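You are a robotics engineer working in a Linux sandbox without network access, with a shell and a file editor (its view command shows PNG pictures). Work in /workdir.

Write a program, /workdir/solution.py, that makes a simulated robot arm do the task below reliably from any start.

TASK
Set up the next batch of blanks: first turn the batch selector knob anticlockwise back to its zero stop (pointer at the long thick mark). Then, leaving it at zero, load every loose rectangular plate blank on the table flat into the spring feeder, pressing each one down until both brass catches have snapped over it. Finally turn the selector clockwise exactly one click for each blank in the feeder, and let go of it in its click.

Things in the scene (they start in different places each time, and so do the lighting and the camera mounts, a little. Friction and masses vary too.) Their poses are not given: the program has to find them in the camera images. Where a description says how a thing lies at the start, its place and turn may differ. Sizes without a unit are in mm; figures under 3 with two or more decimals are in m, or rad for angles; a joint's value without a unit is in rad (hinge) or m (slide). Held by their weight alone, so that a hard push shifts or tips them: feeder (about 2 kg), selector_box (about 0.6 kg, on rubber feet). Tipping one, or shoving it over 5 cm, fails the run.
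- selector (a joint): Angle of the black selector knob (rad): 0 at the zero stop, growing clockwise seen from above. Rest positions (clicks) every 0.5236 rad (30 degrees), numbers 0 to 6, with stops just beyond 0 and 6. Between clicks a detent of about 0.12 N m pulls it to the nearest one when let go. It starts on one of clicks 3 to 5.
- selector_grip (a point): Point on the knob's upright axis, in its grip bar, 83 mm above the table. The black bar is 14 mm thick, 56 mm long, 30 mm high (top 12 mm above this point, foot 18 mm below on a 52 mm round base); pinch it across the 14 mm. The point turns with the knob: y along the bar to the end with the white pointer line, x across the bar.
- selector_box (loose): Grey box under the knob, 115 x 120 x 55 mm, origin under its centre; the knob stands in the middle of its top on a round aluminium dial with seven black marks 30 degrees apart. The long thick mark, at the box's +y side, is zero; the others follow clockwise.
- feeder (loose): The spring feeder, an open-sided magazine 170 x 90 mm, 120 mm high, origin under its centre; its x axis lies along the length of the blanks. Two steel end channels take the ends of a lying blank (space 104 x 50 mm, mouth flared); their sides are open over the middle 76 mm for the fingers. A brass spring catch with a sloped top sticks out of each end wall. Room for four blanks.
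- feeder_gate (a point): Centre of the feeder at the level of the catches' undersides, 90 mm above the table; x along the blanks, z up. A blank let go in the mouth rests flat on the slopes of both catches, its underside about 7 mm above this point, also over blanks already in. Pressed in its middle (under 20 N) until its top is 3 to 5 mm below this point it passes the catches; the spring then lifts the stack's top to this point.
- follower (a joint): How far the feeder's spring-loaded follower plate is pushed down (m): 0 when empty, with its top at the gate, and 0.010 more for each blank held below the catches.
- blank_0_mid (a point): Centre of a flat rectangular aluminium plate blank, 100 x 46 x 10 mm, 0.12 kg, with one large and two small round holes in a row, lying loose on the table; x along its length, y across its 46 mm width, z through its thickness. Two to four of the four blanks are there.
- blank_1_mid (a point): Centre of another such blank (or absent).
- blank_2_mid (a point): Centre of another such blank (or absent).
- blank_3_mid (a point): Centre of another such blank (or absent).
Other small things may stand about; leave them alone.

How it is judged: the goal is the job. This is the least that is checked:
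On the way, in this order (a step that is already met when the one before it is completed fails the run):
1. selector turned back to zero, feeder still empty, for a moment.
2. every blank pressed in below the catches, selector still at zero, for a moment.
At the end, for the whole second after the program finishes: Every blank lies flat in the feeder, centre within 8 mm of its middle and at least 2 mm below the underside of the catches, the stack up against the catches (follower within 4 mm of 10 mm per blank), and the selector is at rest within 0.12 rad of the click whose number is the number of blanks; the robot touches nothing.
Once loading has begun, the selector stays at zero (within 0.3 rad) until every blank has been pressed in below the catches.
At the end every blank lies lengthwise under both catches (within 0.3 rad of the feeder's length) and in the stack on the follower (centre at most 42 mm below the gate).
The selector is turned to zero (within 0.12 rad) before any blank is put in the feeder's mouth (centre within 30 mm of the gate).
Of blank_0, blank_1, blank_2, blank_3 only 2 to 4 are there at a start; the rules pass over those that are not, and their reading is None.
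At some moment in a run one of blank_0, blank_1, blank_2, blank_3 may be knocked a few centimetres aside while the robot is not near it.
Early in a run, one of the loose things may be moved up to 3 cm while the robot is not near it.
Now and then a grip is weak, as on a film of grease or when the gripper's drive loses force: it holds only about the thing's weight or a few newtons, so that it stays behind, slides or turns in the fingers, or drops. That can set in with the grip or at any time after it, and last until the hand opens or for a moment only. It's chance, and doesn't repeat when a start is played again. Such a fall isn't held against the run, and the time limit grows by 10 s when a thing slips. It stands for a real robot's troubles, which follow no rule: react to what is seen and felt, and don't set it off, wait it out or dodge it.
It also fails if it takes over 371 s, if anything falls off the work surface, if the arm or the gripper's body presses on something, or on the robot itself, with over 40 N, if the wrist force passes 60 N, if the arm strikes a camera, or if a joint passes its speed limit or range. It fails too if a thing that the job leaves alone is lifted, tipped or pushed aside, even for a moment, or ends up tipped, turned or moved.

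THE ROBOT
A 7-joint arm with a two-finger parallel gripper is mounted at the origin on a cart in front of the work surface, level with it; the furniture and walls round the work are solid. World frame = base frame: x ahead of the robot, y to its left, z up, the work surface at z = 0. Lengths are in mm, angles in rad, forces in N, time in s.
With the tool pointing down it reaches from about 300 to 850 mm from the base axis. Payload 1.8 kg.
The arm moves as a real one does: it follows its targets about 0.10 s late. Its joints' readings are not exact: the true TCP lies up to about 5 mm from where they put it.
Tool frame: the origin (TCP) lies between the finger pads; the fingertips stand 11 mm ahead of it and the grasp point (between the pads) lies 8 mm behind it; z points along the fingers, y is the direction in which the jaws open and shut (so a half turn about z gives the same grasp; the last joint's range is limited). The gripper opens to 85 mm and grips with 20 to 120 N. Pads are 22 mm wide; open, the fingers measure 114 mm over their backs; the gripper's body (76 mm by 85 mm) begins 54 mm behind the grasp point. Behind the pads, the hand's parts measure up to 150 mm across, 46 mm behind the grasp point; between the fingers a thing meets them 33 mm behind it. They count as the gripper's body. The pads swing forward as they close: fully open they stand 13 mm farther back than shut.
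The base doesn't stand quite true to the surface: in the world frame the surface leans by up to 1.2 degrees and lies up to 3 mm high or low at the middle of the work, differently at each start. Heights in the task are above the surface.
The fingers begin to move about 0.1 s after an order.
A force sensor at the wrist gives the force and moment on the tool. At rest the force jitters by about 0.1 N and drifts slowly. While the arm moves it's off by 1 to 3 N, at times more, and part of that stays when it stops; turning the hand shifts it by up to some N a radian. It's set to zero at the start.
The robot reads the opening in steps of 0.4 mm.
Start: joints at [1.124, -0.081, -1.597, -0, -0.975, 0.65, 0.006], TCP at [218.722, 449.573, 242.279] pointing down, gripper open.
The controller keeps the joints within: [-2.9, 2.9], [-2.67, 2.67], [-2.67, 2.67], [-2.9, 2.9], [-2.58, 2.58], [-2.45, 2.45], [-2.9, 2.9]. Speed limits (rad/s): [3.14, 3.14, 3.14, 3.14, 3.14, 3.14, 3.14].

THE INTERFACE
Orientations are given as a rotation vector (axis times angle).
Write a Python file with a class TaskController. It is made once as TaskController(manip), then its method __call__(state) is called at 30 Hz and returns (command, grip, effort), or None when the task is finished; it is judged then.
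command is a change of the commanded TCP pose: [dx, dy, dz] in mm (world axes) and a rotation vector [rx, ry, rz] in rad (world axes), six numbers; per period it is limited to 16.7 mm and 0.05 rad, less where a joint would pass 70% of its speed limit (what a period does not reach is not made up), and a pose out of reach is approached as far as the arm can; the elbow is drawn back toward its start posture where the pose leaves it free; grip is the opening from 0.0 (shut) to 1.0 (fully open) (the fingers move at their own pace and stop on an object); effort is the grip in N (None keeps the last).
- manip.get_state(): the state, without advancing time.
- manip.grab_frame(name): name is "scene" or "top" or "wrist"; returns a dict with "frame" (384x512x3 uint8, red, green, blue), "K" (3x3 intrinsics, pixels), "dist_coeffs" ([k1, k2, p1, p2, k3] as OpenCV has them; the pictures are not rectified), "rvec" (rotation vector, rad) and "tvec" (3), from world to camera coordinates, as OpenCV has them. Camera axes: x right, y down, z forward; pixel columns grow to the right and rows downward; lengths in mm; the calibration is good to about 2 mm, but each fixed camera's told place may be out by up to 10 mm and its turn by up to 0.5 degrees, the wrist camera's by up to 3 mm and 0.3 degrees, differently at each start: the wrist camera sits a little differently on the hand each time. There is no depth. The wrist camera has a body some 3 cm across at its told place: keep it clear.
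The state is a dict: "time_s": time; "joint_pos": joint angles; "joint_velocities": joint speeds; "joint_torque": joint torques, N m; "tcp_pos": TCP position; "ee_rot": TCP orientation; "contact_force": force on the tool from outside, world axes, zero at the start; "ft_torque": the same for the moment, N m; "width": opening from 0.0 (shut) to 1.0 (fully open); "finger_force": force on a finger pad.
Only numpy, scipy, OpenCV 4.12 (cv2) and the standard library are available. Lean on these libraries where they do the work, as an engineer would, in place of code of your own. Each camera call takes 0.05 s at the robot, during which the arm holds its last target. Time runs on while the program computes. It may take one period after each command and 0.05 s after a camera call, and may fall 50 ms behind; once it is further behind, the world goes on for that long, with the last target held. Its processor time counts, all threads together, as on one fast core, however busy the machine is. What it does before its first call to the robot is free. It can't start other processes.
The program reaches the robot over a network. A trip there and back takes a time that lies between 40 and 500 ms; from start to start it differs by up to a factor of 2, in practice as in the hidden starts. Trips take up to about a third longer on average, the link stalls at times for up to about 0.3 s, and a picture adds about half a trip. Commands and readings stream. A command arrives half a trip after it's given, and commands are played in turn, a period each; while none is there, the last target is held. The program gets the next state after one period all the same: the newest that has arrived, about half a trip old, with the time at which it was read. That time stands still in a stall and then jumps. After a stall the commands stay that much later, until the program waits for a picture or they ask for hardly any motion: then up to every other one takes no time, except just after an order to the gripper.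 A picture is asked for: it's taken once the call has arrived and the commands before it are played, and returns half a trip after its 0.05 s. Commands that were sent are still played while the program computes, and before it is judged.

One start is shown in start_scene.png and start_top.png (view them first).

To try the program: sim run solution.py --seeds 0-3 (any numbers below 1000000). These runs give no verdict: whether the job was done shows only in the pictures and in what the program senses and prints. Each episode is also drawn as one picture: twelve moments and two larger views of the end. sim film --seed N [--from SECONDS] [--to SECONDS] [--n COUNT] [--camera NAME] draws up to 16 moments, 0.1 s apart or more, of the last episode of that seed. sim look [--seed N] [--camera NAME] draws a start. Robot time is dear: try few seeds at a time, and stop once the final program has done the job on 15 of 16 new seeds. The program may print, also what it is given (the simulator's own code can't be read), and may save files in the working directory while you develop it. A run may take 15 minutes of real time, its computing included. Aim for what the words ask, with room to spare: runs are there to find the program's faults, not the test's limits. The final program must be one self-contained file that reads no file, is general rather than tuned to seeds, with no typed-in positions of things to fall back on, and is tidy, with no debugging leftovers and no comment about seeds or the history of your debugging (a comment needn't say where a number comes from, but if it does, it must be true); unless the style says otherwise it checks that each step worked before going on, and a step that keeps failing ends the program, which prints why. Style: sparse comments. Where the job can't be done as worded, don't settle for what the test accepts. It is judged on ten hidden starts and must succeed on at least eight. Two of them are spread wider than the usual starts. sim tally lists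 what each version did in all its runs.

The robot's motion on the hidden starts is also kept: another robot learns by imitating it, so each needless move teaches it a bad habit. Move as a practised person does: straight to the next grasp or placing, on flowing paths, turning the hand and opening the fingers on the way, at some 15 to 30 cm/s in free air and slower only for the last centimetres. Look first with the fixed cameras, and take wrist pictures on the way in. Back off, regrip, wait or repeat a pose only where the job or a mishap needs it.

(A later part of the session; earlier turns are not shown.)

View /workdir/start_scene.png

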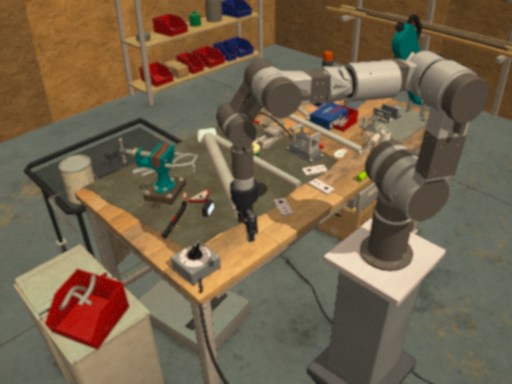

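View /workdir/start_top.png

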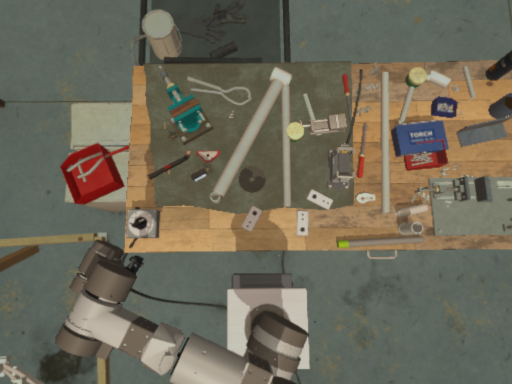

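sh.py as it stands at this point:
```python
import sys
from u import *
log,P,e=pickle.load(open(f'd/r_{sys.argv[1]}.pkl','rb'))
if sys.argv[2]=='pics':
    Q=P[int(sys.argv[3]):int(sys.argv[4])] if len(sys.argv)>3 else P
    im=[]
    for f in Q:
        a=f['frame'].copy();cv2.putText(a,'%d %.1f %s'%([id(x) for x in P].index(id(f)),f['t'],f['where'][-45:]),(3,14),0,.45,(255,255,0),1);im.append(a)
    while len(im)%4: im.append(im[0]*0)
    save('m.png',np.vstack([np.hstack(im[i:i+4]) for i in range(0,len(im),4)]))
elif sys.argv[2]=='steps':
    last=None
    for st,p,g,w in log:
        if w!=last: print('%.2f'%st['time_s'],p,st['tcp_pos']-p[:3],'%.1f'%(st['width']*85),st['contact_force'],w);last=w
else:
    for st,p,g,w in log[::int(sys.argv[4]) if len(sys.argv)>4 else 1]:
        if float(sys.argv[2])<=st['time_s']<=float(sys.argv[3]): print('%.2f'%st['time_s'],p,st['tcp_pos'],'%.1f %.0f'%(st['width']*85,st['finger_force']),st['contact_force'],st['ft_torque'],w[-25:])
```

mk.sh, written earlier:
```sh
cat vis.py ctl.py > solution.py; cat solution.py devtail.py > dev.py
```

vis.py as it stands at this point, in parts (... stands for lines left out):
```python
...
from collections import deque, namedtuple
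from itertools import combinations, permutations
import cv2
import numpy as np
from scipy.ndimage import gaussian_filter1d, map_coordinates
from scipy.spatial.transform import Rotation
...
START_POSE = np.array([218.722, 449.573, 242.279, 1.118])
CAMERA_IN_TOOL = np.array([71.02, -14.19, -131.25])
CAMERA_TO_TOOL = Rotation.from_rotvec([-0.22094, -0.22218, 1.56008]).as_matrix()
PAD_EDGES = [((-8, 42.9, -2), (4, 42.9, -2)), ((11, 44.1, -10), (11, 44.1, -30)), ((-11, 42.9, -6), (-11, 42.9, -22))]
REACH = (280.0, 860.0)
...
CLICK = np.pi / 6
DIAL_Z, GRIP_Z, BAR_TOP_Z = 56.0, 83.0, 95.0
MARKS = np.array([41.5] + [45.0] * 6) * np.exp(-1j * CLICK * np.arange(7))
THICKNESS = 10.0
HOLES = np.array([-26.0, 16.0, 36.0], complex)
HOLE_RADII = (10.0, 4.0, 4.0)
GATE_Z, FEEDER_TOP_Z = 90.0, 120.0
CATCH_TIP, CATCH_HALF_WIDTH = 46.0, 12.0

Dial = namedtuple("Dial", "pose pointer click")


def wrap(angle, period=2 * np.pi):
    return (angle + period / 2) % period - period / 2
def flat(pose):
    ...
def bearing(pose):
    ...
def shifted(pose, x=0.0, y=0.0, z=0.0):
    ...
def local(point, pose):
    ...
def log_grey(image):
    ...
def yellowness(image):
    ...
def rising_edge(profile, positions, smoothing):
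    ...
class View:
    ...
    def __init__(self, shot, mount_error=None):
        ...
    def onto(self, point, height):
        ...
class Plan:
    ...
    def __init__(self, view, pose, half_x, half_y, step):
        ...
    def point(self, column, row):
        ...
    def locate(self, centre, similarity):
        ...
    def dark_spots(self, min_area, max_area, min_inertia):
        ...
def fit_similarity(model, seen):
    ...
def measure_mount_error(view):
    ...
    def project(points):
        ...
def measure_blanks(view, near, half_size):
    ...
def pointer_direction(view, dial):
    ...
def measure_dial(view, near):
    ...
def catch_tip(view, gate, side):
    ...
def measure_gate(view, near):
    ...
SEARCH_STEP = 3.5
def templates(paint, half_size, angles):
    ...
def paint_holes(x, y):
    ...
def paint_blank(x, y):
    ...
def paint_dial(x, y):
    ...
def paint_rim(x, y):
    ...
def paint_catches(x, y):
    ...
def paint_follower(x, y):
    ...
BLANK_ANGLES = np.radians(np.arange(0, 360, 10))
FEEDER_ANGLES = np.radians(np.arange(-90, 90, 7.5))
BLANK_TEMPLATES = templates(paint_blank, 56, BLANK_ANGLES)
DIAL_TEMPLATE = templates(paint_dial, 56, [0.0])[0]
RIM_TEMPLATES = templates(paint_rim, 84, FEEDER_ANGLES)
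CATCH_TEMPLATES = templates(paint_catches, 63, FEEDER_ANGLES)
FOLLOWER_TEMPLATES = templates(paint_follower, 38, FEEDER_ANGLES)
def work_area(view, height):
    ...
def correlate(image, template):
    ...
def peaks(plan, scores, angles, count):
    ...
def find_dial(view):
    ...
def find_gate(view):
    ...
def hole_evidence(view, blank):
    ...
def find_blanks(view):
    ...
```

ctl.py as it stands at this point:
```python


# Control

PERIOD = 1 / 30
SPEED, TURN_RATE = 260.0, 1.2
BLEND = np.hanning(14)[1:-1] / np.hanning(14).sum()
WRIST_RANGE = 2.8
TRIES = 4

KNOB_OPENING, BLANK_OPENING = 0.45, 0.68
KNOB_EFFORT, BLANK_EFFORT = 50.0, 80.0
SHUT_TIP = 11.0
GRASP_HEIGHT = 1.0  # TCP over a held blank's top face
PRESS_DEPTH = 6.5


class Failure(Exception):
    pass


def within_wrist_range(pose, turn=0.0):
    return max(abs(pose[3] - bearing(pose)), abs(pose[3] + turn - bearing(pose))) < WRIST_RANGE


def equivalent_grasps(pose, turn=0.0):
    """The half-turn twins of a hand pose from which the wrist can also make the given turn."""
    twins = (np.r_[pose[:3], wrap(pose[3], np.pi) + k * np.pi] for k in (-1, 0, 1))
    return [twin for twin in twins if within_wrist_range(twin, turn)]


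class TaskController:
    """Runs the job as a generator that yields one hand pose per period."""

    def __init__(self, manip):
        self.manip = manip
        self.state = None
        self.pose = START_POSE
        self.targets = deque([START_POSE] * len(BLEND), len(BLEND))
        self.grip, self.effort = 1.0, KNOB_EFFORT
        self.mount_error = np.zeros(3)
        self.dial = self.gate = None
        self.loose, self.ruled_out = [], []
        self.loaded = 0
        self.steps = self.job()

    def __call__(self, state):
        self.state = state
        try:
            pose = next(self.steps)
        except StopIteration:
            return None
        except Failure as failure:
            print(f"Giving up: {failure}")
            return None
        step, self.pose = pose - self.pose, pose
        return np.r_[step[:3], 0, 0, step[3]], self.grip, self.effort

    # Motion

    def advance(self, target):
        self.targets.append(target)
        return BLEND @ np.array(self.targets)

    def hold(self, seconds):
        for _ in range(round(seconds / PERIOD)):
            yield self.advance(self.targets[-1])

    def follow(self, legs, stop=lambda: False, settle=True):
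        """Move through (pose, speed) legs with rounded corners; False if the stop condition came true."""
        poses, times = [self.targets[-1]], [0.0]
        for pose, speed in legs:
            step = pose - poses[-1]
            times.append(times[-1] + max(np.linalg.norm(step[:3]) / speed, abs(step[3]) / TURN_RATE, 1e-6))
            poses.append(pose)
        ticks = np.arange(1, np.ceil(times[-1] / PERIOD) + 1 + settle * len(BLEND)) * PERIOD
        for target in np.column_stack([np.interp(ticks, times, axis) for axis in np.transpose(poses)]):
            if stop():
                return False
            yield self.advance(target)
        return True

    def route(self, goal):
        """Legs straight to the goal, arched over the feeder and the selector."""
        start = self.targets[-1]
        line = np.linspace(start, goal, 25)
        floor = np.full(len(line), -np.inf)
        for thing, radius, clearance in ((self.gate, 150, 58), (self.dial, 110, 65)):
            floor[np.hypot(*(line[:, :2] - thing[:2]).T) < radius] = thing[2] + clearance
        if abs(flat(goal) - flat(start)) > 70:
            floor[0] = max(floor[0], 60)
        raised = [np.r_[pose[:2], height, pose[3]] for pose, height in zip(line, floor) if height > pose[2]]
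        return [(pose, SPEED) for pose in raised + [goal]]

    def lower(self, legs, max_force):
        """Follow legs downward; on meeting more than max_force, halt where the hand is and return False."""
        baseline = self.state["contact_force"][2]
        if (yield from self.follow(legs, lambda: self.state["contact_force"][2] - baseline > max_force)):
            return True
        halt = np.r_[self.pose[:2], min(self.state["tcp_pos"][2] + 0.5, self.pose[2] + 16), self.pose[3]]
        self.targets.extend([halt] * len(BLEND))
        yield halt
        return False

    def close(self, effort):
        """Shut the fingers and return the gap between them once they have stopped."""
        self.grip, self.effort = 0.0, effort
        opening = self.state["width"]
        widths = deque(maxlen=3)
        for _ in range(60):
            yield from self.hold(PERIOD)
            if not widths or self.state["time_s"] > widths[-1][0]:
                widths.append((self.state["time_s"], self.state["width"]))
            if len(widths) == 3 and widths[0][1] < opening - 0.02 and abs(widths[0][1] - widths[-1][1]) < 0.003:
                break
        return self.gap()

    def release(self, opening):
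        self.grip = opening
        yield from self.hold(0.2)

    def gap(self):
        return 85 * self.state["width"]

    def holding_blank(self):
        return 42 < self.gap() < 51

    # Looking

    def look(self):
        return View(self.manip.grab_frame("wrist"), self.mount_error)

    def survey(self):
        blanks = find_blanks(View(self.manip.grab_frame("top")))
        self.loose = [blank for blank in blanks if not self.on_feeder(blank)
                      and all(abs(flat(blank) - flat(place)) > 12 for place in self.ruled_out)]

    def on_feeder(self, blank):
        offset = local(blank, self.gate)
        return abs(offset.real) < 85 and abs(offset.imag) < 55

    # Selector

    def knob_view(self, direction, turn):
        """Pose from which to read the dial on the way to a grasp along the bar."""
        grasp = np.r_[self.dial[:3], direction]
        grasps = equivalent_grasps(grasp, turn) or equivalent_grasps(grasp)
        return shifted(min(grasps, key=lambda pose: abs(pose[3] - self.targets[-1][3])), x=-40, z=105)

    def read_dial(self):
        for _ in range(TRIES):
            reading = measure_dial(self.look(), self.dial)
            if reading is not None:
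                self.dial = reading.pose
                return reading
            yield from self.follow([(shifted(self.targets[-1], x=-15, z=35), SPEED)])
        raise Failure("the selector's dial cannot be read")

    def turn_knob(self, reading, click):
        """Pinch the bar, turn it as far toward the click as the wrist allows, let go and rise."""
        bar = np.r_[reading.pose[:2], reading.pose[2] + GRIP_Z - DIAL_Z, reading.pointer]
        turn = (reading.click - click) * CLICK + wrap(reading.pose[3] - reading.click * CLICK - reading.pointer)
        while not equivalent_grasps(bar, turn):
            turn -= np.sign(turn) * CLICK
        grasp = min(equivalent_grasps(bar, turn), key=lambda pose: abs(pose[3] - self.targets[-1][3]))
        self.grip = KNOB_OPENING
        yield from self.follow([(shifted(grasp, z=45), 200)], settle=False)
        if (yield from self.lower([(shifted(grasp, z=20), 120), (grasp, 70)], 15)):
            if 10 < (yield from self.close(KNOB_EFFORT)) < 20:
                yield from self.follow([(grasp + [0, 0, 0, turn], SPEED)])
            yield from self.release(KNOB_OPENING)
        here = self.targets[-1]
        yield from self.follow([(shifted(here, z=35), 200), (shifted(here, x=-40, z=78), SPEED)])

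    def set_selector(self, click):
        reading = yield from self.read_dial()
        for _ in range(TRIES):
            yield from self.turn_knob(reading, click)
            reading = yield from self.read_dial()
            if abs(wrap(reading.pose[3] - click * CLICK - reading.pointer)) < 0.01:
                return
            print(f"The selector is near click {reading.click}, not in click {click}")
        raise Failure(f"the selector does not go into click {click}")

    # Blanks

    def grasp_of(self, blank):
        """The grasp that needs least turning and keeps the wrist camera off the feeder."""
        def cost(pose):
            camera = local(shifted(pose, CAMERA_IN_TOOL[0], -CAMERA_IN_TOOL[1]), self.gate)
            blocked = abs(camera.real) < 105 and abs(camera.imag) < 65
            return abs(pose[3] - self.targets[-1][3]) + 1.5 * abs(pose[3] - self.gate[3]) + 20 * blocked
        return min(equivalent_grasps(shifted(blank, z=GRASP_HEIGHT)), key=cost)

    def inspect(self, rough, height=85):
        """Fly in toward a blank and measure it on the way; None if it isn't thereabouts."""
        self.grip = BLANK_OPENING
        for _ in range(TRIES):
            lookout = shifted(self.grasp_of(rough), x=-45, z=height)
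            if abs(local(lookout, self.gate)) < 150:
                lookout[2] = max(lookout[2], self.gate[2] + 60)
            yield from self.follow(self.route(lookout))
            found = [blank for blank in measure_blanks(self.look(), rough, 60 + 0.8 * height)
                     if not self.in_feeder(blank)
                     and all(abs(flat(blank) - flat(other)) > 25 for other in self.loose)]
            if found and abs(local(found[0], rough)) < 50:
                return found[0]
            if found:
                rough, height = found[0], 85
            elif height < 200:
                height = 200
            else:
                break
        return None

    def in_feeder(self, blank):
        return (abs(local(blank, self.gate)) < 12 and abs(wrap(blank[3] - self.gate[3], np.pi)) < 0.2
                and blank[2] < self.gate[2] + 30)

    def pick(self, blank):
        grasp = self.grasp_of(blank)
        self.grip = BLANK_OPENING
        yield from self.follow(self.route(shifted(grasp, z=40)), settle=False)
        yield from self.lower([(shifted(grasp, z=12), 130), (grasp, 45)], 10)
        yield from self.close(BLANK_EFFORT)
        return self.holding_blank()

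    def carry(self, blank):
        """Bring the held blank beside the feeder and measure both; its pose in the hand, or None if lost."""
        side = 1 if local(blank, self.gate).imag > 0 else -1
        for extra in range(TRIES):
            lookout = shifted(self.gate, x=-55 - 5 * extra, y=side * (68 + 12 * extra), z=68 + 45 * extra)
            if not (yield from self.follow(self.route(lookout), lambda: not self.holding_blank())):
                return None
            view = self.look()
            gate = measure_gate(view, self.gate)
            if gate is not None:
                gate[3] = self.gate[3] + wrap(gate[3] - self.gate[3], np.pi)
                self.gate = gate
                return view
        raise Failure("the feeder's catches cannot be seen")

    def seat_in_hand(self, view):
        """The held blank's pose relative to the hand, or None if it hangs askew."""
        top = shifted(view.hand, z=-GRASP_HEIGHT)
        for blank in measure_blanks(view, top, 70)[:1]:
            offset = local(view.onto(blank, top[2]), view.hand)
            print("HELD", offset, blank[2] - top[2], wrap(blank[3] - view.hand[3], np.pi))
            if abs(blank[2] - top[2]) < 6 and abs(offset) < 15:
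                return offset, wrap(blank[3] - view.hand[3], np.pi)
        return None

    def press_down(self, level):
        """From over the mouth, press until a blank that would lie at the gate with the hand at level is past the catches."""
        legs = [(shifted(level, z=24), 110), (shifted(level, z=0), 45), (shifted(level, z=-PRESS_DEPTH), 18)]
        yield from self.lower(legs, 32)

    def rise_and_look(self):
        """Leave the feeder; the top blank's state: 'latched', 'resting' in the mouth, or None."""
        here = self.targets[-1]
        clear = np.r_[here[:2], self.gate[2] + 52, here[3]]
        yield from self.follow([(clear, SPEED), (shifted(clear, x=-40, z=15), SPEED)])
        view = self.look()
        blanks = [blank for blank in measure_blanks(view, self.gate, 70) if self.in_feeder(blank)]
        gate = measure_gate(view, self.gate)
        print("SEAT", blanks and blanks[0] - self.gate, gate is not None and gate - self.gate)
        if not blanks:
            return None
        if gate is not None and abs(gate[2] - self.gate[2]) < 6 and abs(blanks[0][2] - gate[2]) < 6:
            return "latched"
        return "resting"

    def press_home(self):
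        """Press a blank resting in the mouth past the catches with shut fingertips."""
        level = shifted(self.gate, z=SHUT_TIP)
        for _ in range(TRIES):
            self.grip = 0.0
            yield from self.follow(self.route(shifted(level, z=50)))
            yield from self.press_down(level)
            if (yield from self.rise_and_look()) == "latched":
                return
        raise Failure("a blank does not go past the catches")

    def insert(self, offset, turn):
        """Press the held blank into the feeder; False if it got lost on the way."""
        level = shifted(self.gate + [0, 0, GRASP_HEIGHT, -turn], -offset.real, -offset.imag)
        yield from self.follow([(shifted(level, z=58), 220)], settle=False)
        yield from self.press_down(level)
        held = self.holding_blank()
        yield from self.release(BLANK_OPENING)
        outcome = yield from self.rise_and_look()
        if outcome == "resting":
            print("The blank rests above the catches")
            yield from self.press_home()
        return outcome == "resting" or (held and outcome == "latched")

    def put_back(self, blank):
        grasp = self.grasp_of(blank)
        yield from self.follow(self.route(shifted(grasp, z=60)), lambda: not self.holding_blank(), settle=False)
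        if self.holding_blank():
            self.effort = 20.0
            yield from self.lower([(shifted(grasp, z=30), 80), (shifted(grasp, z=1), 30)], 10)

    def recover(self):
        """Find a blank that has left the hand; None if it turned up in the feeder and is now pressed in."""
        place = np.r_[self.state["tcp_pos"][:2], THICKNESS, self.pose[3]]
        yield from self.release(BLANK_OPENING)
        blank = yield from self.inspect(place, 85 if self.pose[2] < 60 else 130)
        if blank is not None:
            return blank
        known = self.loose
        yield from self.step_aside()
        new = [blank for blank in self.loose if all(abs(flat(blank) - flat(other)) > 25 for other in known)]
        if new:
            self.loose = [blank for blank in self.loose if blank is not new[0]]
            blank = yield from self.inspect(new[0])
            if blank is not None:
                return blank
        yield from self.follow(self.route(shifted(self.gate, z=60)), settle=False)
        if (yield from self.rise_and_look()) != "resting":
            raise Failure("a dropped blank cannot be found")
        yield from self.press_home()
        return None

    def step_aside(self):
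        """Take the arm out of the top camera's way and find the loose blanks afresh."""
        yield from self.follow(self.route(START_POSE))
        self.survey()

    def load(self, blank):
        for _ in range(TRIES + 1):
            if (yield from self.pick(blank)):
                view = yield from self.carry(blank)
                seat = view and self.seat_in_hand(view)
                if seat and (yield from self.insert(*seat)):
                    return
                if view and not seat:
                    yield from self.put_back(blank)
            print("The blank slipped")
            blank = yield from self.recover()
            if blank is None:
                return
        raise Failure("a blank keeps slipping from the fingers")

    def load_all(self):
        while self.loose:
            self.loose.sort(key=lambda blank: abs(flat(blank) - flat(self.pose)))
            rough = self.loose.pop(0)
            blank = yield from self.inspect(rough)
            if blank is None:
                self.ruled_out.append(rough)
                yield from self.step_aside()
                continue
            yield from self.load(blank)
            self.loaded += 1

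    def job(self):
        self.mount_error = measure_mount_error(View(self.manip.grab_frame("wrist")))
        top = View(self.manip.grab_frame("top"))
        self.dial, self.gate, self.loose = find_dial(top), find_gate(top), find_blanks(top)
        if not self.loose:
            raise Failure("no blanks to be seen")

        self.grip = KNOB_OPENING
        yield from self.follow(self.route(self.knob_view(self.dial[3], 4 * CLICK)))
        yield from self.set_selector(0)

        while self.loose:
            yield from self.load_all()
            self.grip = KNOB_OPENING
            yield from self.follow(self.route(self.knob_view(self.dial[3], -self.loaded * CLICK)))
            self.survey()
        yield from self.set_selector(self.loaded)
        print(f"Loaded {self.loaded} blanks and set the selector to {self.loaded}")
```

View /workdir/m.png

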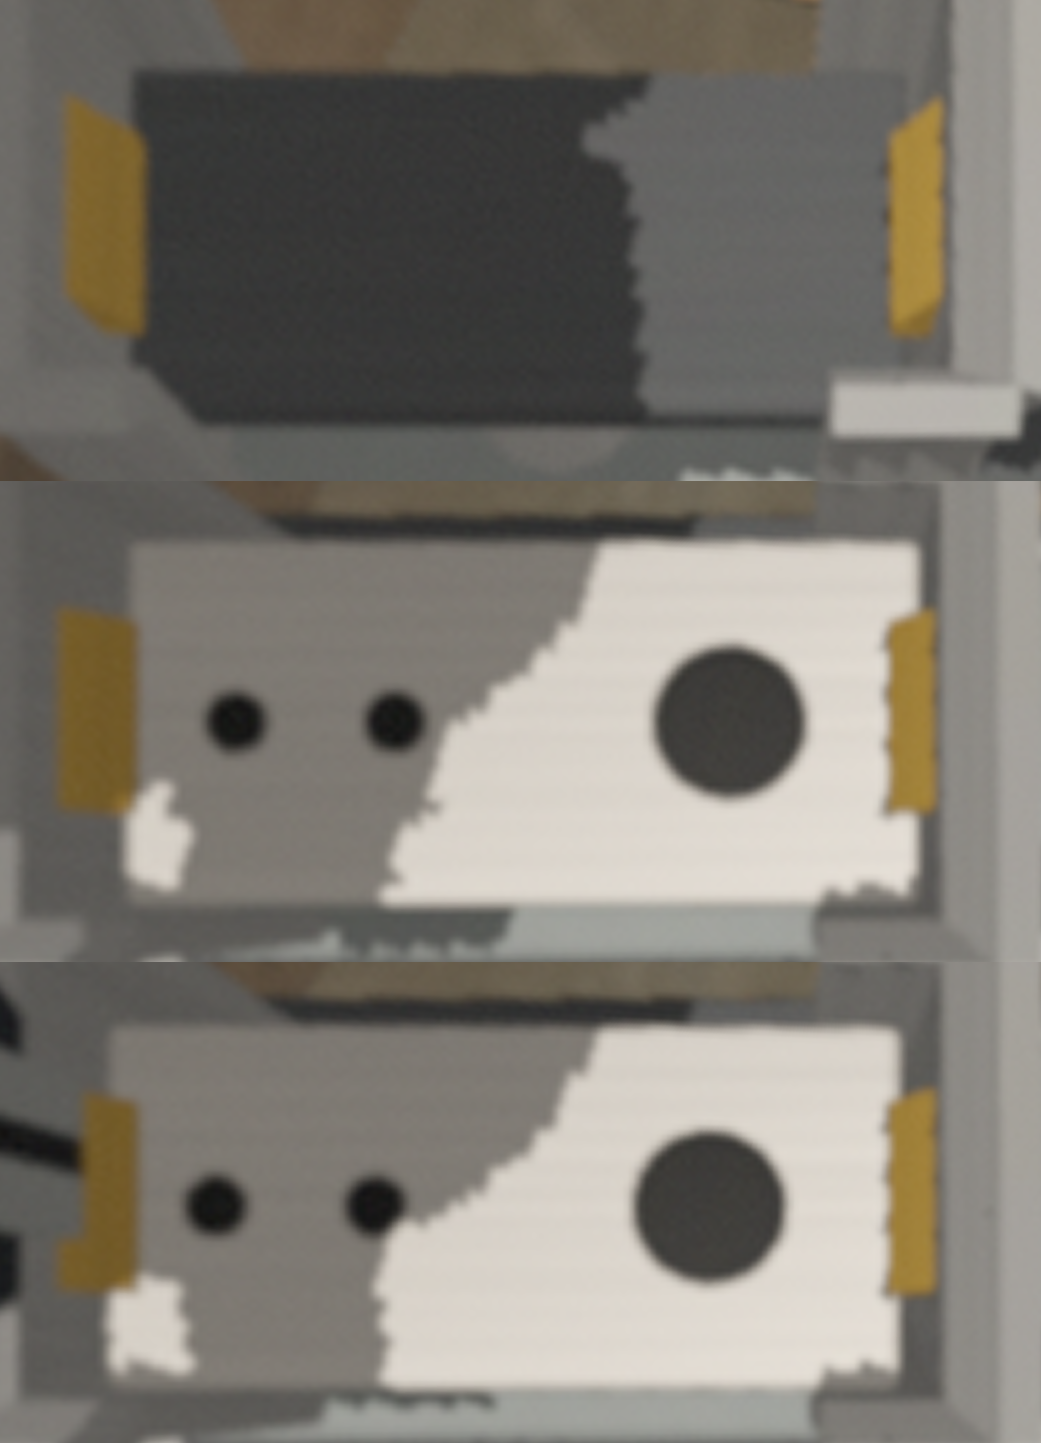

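```bash
cd /workdir; python3 - <<'E'
s=open('vis.py').read()
s=s.replace("CATCH_TIP, CATCH_HALF_WIDTH = 46.0, 12.0","CATCH_TIP, CATCH_HALF_WIDTH = 47.0, 12.0")
open('vis.py','w').write(s)
s=open('ctl.py').read()
s=s.replace("GRASP_HEIGHT = 1.0  # TCP over a held blank's top face\nPRESS_DEPTH = 6.5","GRASP_HEIGHT, HELD_HEIGHT = 0.5, 1.5  # TCP over a blank's top face, before and after the fingers shut\nPRESS_DEPTH = 7.0")
s=s.replace("top = shifted(view.hand, z=-GRASP_HEIGHT)","top = shifted(view.hand, z=-HELD_HEIGHT)").replace("self.gate + [0, 0, GRASP_HEIGHT, -turn]","self.gate + [0, 0, HELD_HEIGHT, -turn]")
s=s.replace("return 42 < self.gap() < 51","return 40 < self.gap() < 51")
s=s.replace("""        side = 1 if""","""        yield from self.follow([(shifted(self.targets[-1], z=18), 100)], settle=False)
        side = 1 if""")
s=s.replace("""            if gate is not None:
                gate[3] = self.gate[3] + wrap(gate[3] - self.gate[3], np.pi)
                self.gate = gate
""","""            if gate is not None:
                print("GATE", gate, gate - self.gate)
                if self.loaded:
                    gate[:3] = view.onto(gate, self.gate[2])
                self.gate = gate
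""")
s=s.replace("""        here = self.targets[-1]
        clear = np.r_[here[:2], self.gate[2] + 52, here[3]]
        yield from self.follow([(clear, SPEED), (shifted(clear, x=-40, z=15), SPEED)])""","""        self.grip = BLANK_OPENING
        here = self.targets[-1]
        clear = np.r_[here[:2], self.gate[2] + 52, here[3]]
        yield from self.follow([(clear, 170), (shifted(clear, x=-40, z=15), SPEED)])""")
s=s.replace("""        if gate is not None and abs(gate[2] - self.gate[2]) < 6 and abs(blanks[0][2] - gate[2]) < 6:
""","""        if gate is not None and abs(gate[2] - self.gate[2]) < 8 and abs(blanks[0][2] - self.gate[2]) < 7:
            self.gate = np.r_[view.onto(gate, blanks[0][2]), gate[3]]
""")
open('ctl.py','w').write(s)
E
sh mk.sh; time sim run dev.py --seeds 0-2
```

```text
seed 0: ran (58.98 s, 0.74 s of it while the program computed)
  peaks (forces smoothed over 0.04 s; joint_speed as a share of its limit): {'wrist_N': 8.26, 'joint_speed': 0.42}
  printed:
    KEY 1318.869 [ 1.2 -1.8  0.8]
    GATE [ 534.91 -285.36   86.11   -0.29] [-7.59 -5.86 -3.89  0.1 ]
    HELD (-0.2537047128385024-0.04654266621555055j) 0.013156057942978805 -0.00044070644269922354
    SEAT [ 0.68 -0.2   0.71  3.14] [ 0.14  1.13  2.58 -0.  ]
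    GATE [ 535.19 -284.55   88.3    -0.29] [ 0.5  -0.26  1.48  0.  ]
    HELD (-0.6905346820897376+0.1461222494965913j) 0.16988985647236632 0.0020477935541580727
    SEAT [ 0.21  0.13 -0.    3.14] [ 0.15  0.86  1.94 -0.  ]
    GATE [ 534.69 -283.61   90.06   -0.29] [ 0.01  0.68  3.25 -0.  ]
    HELD (0.8938581398102129+0.23638559232220344j) -3.632297238554628 -0.007763933157093339
    SEAT [-0.64  0.54 -0.    0.01] [ 0.39 -1.58  1.71  0.  ]
    The blank slipped
    GATE [ 535.14 -284.59   88.07   -0.29] [ 0.44 -0.24  1.26 -0.  ]
    HELD (-0.7205007509925075-0.05071090769357631j) -0.049580454880469915 -0.003639087518372719
    SEAT [ 0.61  0.25 -0.08  0.  ] [ 0.14  0.81  1.71 -0.  ]
    Loaded 4 blanks and set the selector to 4
seed 1: ran (64.96 s, 0.87 s of it while the program computed)
  peaks (forces smoothed over 0.04 s; joint_speed as a share of its limit): {'wrist_N': 8.13, 'joint_speed': 0.39}
  printed:
    KEY 1330.535 [0.6 1.2 0.4]
    The blank slipped
    The blank slipped
    GATE [ 630.87 -261.74   87.21    0.28] [  4.37 -17.24  -2.79   0.02]
    HELD (-0.4873007874673225+0.16347184720908392j) 0.9906944555133066 0.0018813447720935628
    SEAT [0.59 0.04 1.05 3.14] [-0.17  0.81  1.29 -0.01]
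    GATE [ 630.08 -260.59   88.69    0.27] [-0.59  0.36  0.43 -0.01]
    HELD (-0.25047541007540763+0.19987205170119215j) -0.4565478299236361 -0.006675364058205346
    SEAT [-0.05  0.08 -0.01 -3.14] [ 0.74 -0.39  0.43  0.  ]
    GATE [ 630.72 -261.16   88.47    0.28] [ 0.02 -0.24  0.21  0.01]
    HELD (-0.9907101269250492+0.21529144713784376j) 0.6603622316037558 0.00295253875210566
    SEAT [0.43 0.21 0.14 3.14] [ 0.01  0.29  0.22 -0.01]
    GATE [ 630.73 -261.17   88.6     0.28] [ 0.01 -0.21  0.21  0.01]
    HELD (0.1418109680460451+0.3427779907551641j) -0.17974255508769943 -0.0035059517733662116
    SEAT [-0.15 -0.46 -1.35  0.  ] [ 0.    0.32  0.22 -0.01]
    Loaded 4 blanks and set the selector to 4
seed 2: ran (64.8 s, 0.97 s of it while the program computed)
  peaks (forces smoothed over 0.04 s; joint_speed as a share of its limit): {'wrist_N': 13.09, 'joint_speed': 0.51}
  printed:
    KEY 1342.085 [ 1.8 -1.2  0. ]
    GATE [ 627.19 -209.94   84.12   -0.25] [-13.31  -7.44  -5.88   0.01]
    HELD (-1.6966122049466061-0.26140588945777865j) 2.2454971188264494 0.0032240597527495307
    SEAT [ 1.39 -1.2  -0.16  0.01] [ 0.26  1.09  2.59 -0.  ]
    The blank slipped
    GATE [ 627.33 -208.13   86.49   -0.25] [0.45 0.81 2.53 0.  ]
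    HELD (-0.5963145838913915-0.02219379541879485j) -0.17210479544567647 -0.0016863321169253709
    SEAT [ 0.1  -0.31 -1.25 -3.14] [ 0.04 -1.51  2.59 -0.  ]
    GATE [ 627.34 -208.23   86.5    -0.25] [ 0.74  0.89  3.79 -0.  ]
    HELD (-0.23566195314006466-0.20249057317702224j) -0.8365874582881361 -0.005234608959590048
    SEAT [ 0.61 -0.14  0.57 -3.13] [ 0.13 -1.65  3.87 -0.  ]
    The blank slipped
    GATE [ 627.49 -209.07   86.01   -0.25] [ 0.7  -0.11  2.73  0.  ]
    HELD (-0.6210481575103247-0.09130651166689092j) 0.5976444409972999 -0.0010973998533683194
    SEAT [ 0.42 -0.51  0.6   0.01] [ 0.41  1.32  3.22 -0.  ]
    Loaded 4 blanks and set the selector to 4
seed 0 drawn, picture: /workdir/pics/film_26_0.png
seed 1 drawn, picture: /workdir/pics/film_26_1.png
seed 2 drawn, picture: /workdir/pics/film_26_2.png
3 run

real	3m42.474s
user	0m0.036s
sys	0m0.283s
```

View /workdir/pics/film_26_1.png

```bash
cd /workdir; python3 sh.py 1330.535 steps | cut -c1-170; python3 sh.py 1330.535 pics
```

View /workdir/m.png

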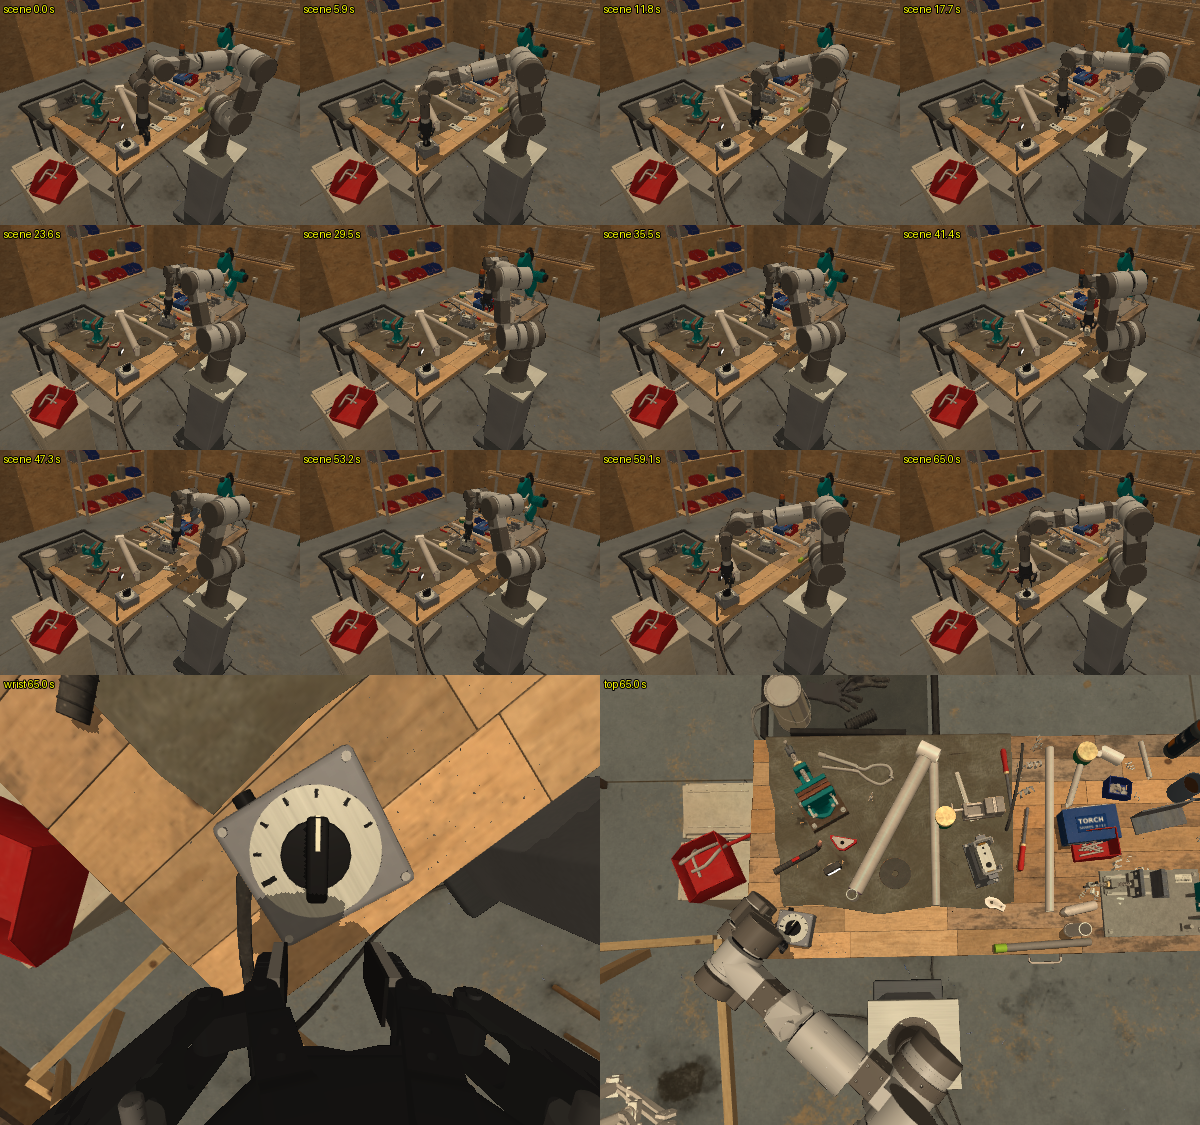

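```text
0.00 [218.753 449.571 242.262   1.118] [-3.22  -5.192 -9.032] 85.2 [0. 0. 0.] job/follow
2.97 [365.115 438.166 160.967  -0.559] [-13.35   -3.874  -2.119] 38.1 [-4.491  0.819 -0.195] job/set_selector/turn_knob/follow
3.61 [388.167 418.849 140.166  -0.635] [-22.86   18.751  19.24 ] 38.1 [-4.791  1.492 -0.899] job/set_selector/turn_knob/lower/follow
4.50 [407.101 402.982  78.144  -0.698] [ 0.355 -0.528  2.685] 38.1 [-4.148  1.345 -0.011] job/set_selector/turn_knob/close/hold
5.00 [407.101 402.982  78.144  -0.698] [ 0.509 -0.251  0.422] 12.9 [-4.736  1.039  1.873] job/set_selector/turn_knob/follow
7.17 [407.101 402.982  78.144   1.396] [ 0.343 -0.562  0.403] 12.9 [-0.355 -1.154  5.118] job/set_selector/turn_knob/release/hold
7.37 [407.101 402.982  78.202   1.396] [ 0.351 -0.567  0.35 ] 12.9 [-0.207 -1.705  5.78 ] job/set_selector/turn_knob/follow
8.21 [400.16  363.525 156.128   1.396] [ 3.045 10.401  1.611] 38.1 [0.393 0.877 0.173] job/load_all/inspect/follow
10.03 [389.054 112.483  95.449  -0.   ] [-1.165  7.61   2.04 ] 57.8 [-2.751 -1.292 -0.434] job/load_all/load/pick/follow
10.54 [410.875 105.627  75.086  -0.003] [-21.885   6.797  20.546] 57.8 [-3.058 -0.165 -0.237] job/load_all/load/pick/lower/follow
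11.44 [438.053  97.087   9.808  -0.008] [0.438 0.121 2.246] 57.8 [-3.087 -0.678 -0.519] job/load_all/load/pick/close/hold
11.88 [438.053  97.087   9.837  -0.008] [2.361 0.55  1.09 ] 43.1 [-2.872 -0.352  6.688] job/load_all/load/carry/follow
12.47 [449.769  68.211  70.726   0.019] [-17.004  27.333 -43.494] 37.7 [-4.191  0.083 -1.244] job/load_all/load/recover/release/hold
12.68 [462.294  37.257  82.976   0.048] [-15.826  43.135 -17.914] 5.7 [-3.163  1.206  2.073] job/load_all/load/recover/inspect/follow
13.51 [387.806  94.971 140.433   0.013] [10.279 -6.117 -0.769] 57.8 [-4.017  0.498  0.656] job/load_all/load/pick/follow
14.16 [418.863  95.695  83.51    0.001] [-28.83   -0.59   51.369] 57.8 [-3.846  0.069  1.97 ] job/load_all/load/pick/lower/follow
15.06 [437.24   96.123   9.89   -0.006] [-0.02   0.337  1.913] 57.8 [-2.911 -0.032 -0.448] job/load_all/load/pick/close/hold
15.49 [437.24   96.123   9.919  -0.006] [2.257 0.384 1.049] 43.1 [-2.559 -0.384  5.927] job/load_all/load/carry/follow
16.12 [452.082  59.914  73.865   0.028] [-20.155  34.804 -49.364] 39.5 [-4.332 -0.49  -2.109] job/load_all/load/recover/release/hold
16.32 [464.815  28.768  85.943   0.057] [-20.204  53.407 -23.188] 7.9 [-2.869  1.523  0.798] job/load_all/load/recover/inspect/follow
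17.19 [386.973  93.766 140.433   0.021] [14.108 -9.979 -3.3  ] 57.8 [-3.701  1.357 -1.155] job/load_all/load/pick/follow
17.85 [418.343  94.683  83.658   0.006] [-30.135  -1.094  53.086] 57.8 [-3.779 -0.356  1.243] job/load_all/load/pick/lower/follow
18.76 [437.147  95.232   9.686  -0.004] [-0.019  0.346  1.927] 57.8 [-2.856 -0.454 -0.285] job/load_all/load/pick/close/hold
19.19 [437.147  95.232   9.716  -0.004] [2.301 0.391 1.078] 43.1 [-2.818 -0.202  4.985] job/load_all/load/carry/follow
21.18 [ 555.822 -193.095  157.993    0.262] [-6.258  8.437 -2.833] 43.1 [-2.309 -1.476 -2.499] job/load_all/load/insert/follow
21.94 [ 612.146 -244.276  149.549    0.277] [-40.492  38.522   7.056] 43.1 [-2.672  0.024 -1.651] job/load_all/load/insert/press_down/lower/follow
23.57 [ 631.387 -261.759   81.708    0.282] [ 0.548 -0.274  1.158] 43.1 [-2.039 -0.556  4.217] job/load_all/load/insert/release/hold
23.77 [ 631.387 -261.759   81.758    0.282] [ 0.528 -0.275  0.256] 43.1 [-1.371 -0.71   4.441] job/load_all/load/insert/rise_and_look/follow
24.71 [ 592.957 -272.89   154.207    0.281] [ 9.007 -0.251  5.212] 57.8 [-3.299  0.084  0.288] job/load_all/inspect/follow
27.93 [ 539.282 -362.113  148.254   -2.792] [ 0.043  2.231 -1.003] 57.8 [-2.074  5.162  0.14 ] job/load_all/load/pick/follow
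30.87 [ 503.917 -393.095   56.556    0.267] [ 5.185  2.894 17.817] 57.8 [-4.111 -0.84  -0.034] job/load_all/load/pick/lower/follow
31.77 [ 501.896 -394.866    9.63     0.442] [ 0.275 -0.283  2.662] 57.8 [-1.795 -0.653 -0.36 ] job/load_all/load/pick/close/hold
32.20 [ 501.896 -394.866    9.659    0.442] [ 1.602 -1.338  1.113] 43.1 [-1.489 -1.506 13.589] job/load_all/load/carry/follow
33.61 [ 595.887 -341.122  156.253    0.271] [-5.886 -1.79   0.32 ] 43.1 [-1.761  0.503 -1.409] job/load_all/load/insert/follow
34.28 [ 620.109 -284.475  150.244    0.272] [-19.958 -49.486   6.645] 43.1 [-3.319 -2.172 -0.829] job/load_all/load/insert/press_down/lower/follow
35.92 [ 630.312 -260.612   82.759    0.272] [0.578 0.137 1.075] 43.1 [-1.97   0.264  4.637] job/load_all/load/insert/release/hold
36.12 [ 630.312 -260.612   82.809    0.272] [ 0.37  -0.062  0.172] 43.1 [-1.83   0.159  4.538] job/load_all/load/insert/rise_and_look/follow
37.05 [ 591.727 -271.347  155.245    0.272] [10.071  0.044  4.832] 57.8 [-4.165 -0.985  0.754] job/load_all/inspect/follow
38.80 [ 369.527 -177.583   95.454   -1.047] [ 9.087 -3.273  4.971] 57.8 [-4.741  2.287  0.47 ] job/load_all/load/pick/follow
39.35 [ 383.175 -205.311   71.99    -1.027] [-12.778  27.028  24.54 ] 57.8 [-4.684  2.909  0.487] job/load_all/load/pick/lower/follow
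40.26 [ 395.746 -230.848   10.454   -1.008] [ 0.858 -0.987  4.511] 57.8 [-4.618  2.696  0.104] job/load_all/load/pick/close/hold
40.69 [ 395.746 -230.848   10.483   -1.008] [ 1.904 -1.606  1.038] 43.1 [-3.95   1.965  0.895] job/load_all/load/carry/follow
42.49 [ 559.588 -210.118  156.247    0.27 ] [-7.897 -0.44  -2.916] 43.1 [-1.357 -1.197 -1.443] job/load_all/load/insert/follow
43.17 [ 609.907 -245.733  150.291    0.273] [-41.538  32.167   5.952] 43.1 [-3.426  1.422 -0.825] job/load_all/load/insert/press_down/lower/follow
44.80 [ 631.738 -261.184   82.753    0.274] [ 0.373 -0.29   1.066] 43.1 [-1.35  -1.1    4.095] job/load_all/load/insert/release/hold
44.99 [ 631.738 -261.184   82.803    0.274] [ 0.213 -0.196  0.139] 43.1 [-1.932 -1.225  4.117] job/load_all/load/insert/rise_and_look/follow
45.94 [ 593.172 -271.939  155.239    0.274] [ 9.181 -0.238  5.24 ] 57.8 [-2.896 -0.831  1.067] job/load_all/inspect/follow
47.75 [388.081 -70.989  95.446   0.524] [ 4.668 -6.485  3.691] 57.8 [-2.534  0.541  0.233] job/load_all/load/pick/follow
48.27 [408.99  -66.737  73.822   0.537] [-19.98   -4.637  22.817] 57.8 [-1.537 -0.72   0.442] job/load_all/load/pick/lower/follow
49.17 [431.36  -62.186  10.765   0.552] [ 0.271 -0.036  2.158] 57.8 [-1.465 -0.661 -0.231] job/load_all/load/pick/close/hold
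49.62 [431.36  -62.186  10.794   0.552] [ 2.423 -0.376  1.056] 43.1 [-0.976 -0.586  3.801] job/load_all/load/carry/follow
51.22 [ 559.62  -210.143  156.384    0.27 ] [-6.562  8.135 -3.673] 43.1 [-1.184 -1.013 -2.112] job/load_all/load/insert/follow
51.89 [ 609.522 -246.291  150.388    0.279] [-42.742  31.631   6.057] 43.1 [-3.674  0.093 -0.658] job/load_all/load/insert/press_down/lower/follow
53.52 [ 630.697 -261.63    82.89     0.282] [ 0.433 -0.464  1.127] 43.1 [-2.219 -0.784  4.073] job/load_all/load/insert/release/hold
53.73 [ 630.697 -261.63    82.94     0.282] [ 0.41  -0.464  0.227] 43.1 [-2.135 -0.998  4.371] job/load_all/load/insert/rise_and_look/follow
54.67 [ 592.258 -272.696  155.39     0.282] [9.935 1.882 5.175] 57.8 [-3.78  -0.744  0.559] job/follow
57.89 [400.228 362.028 155.512   1.398] [ -0.151 -11.683  -1.05 ] 38.1 [0.111 2.276 0.102] job/set_selector/turn_knob/follow
58.76 [403.317 379.933 140.584   1.398] [ -3.01  -17.858  14.881] 38.1 [ 0.656  0.465 -0.044] job/set_selector/turn_knob/lower/follow
59.66 [407.038 401.504  77.676   1.398] [0.13  0.298 3.049] 38.1 [ 0.625  1.178 -0.401] job/set_selector/turn_knob/close/hold
60.15 [407.038 401.504  77.676   1.398] [0.582 0.444 0.757] 12.9 [ 1.71  -0.097  1.04 ] job/set_selector/turn_knob/follow
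62.33 [407.038 401.504  77.676  -0.696] [0.085 1.137 0.725] 12.9 [-6.027  4.241  6.248] job/set_selector/turn_knob/release/hold
62.52 [407.038 401.504  77.735  -0.696] [0.094 1.16  0.665] 12.9 [-5.579  3.823  6.202] job/set_selector/turn_knob/follow
63.36 [376.348 427.158 155.676  -0.696] [ 3.846 -0.971 -2.383] 38.1 [-5.456  1.546  1.175] job
```

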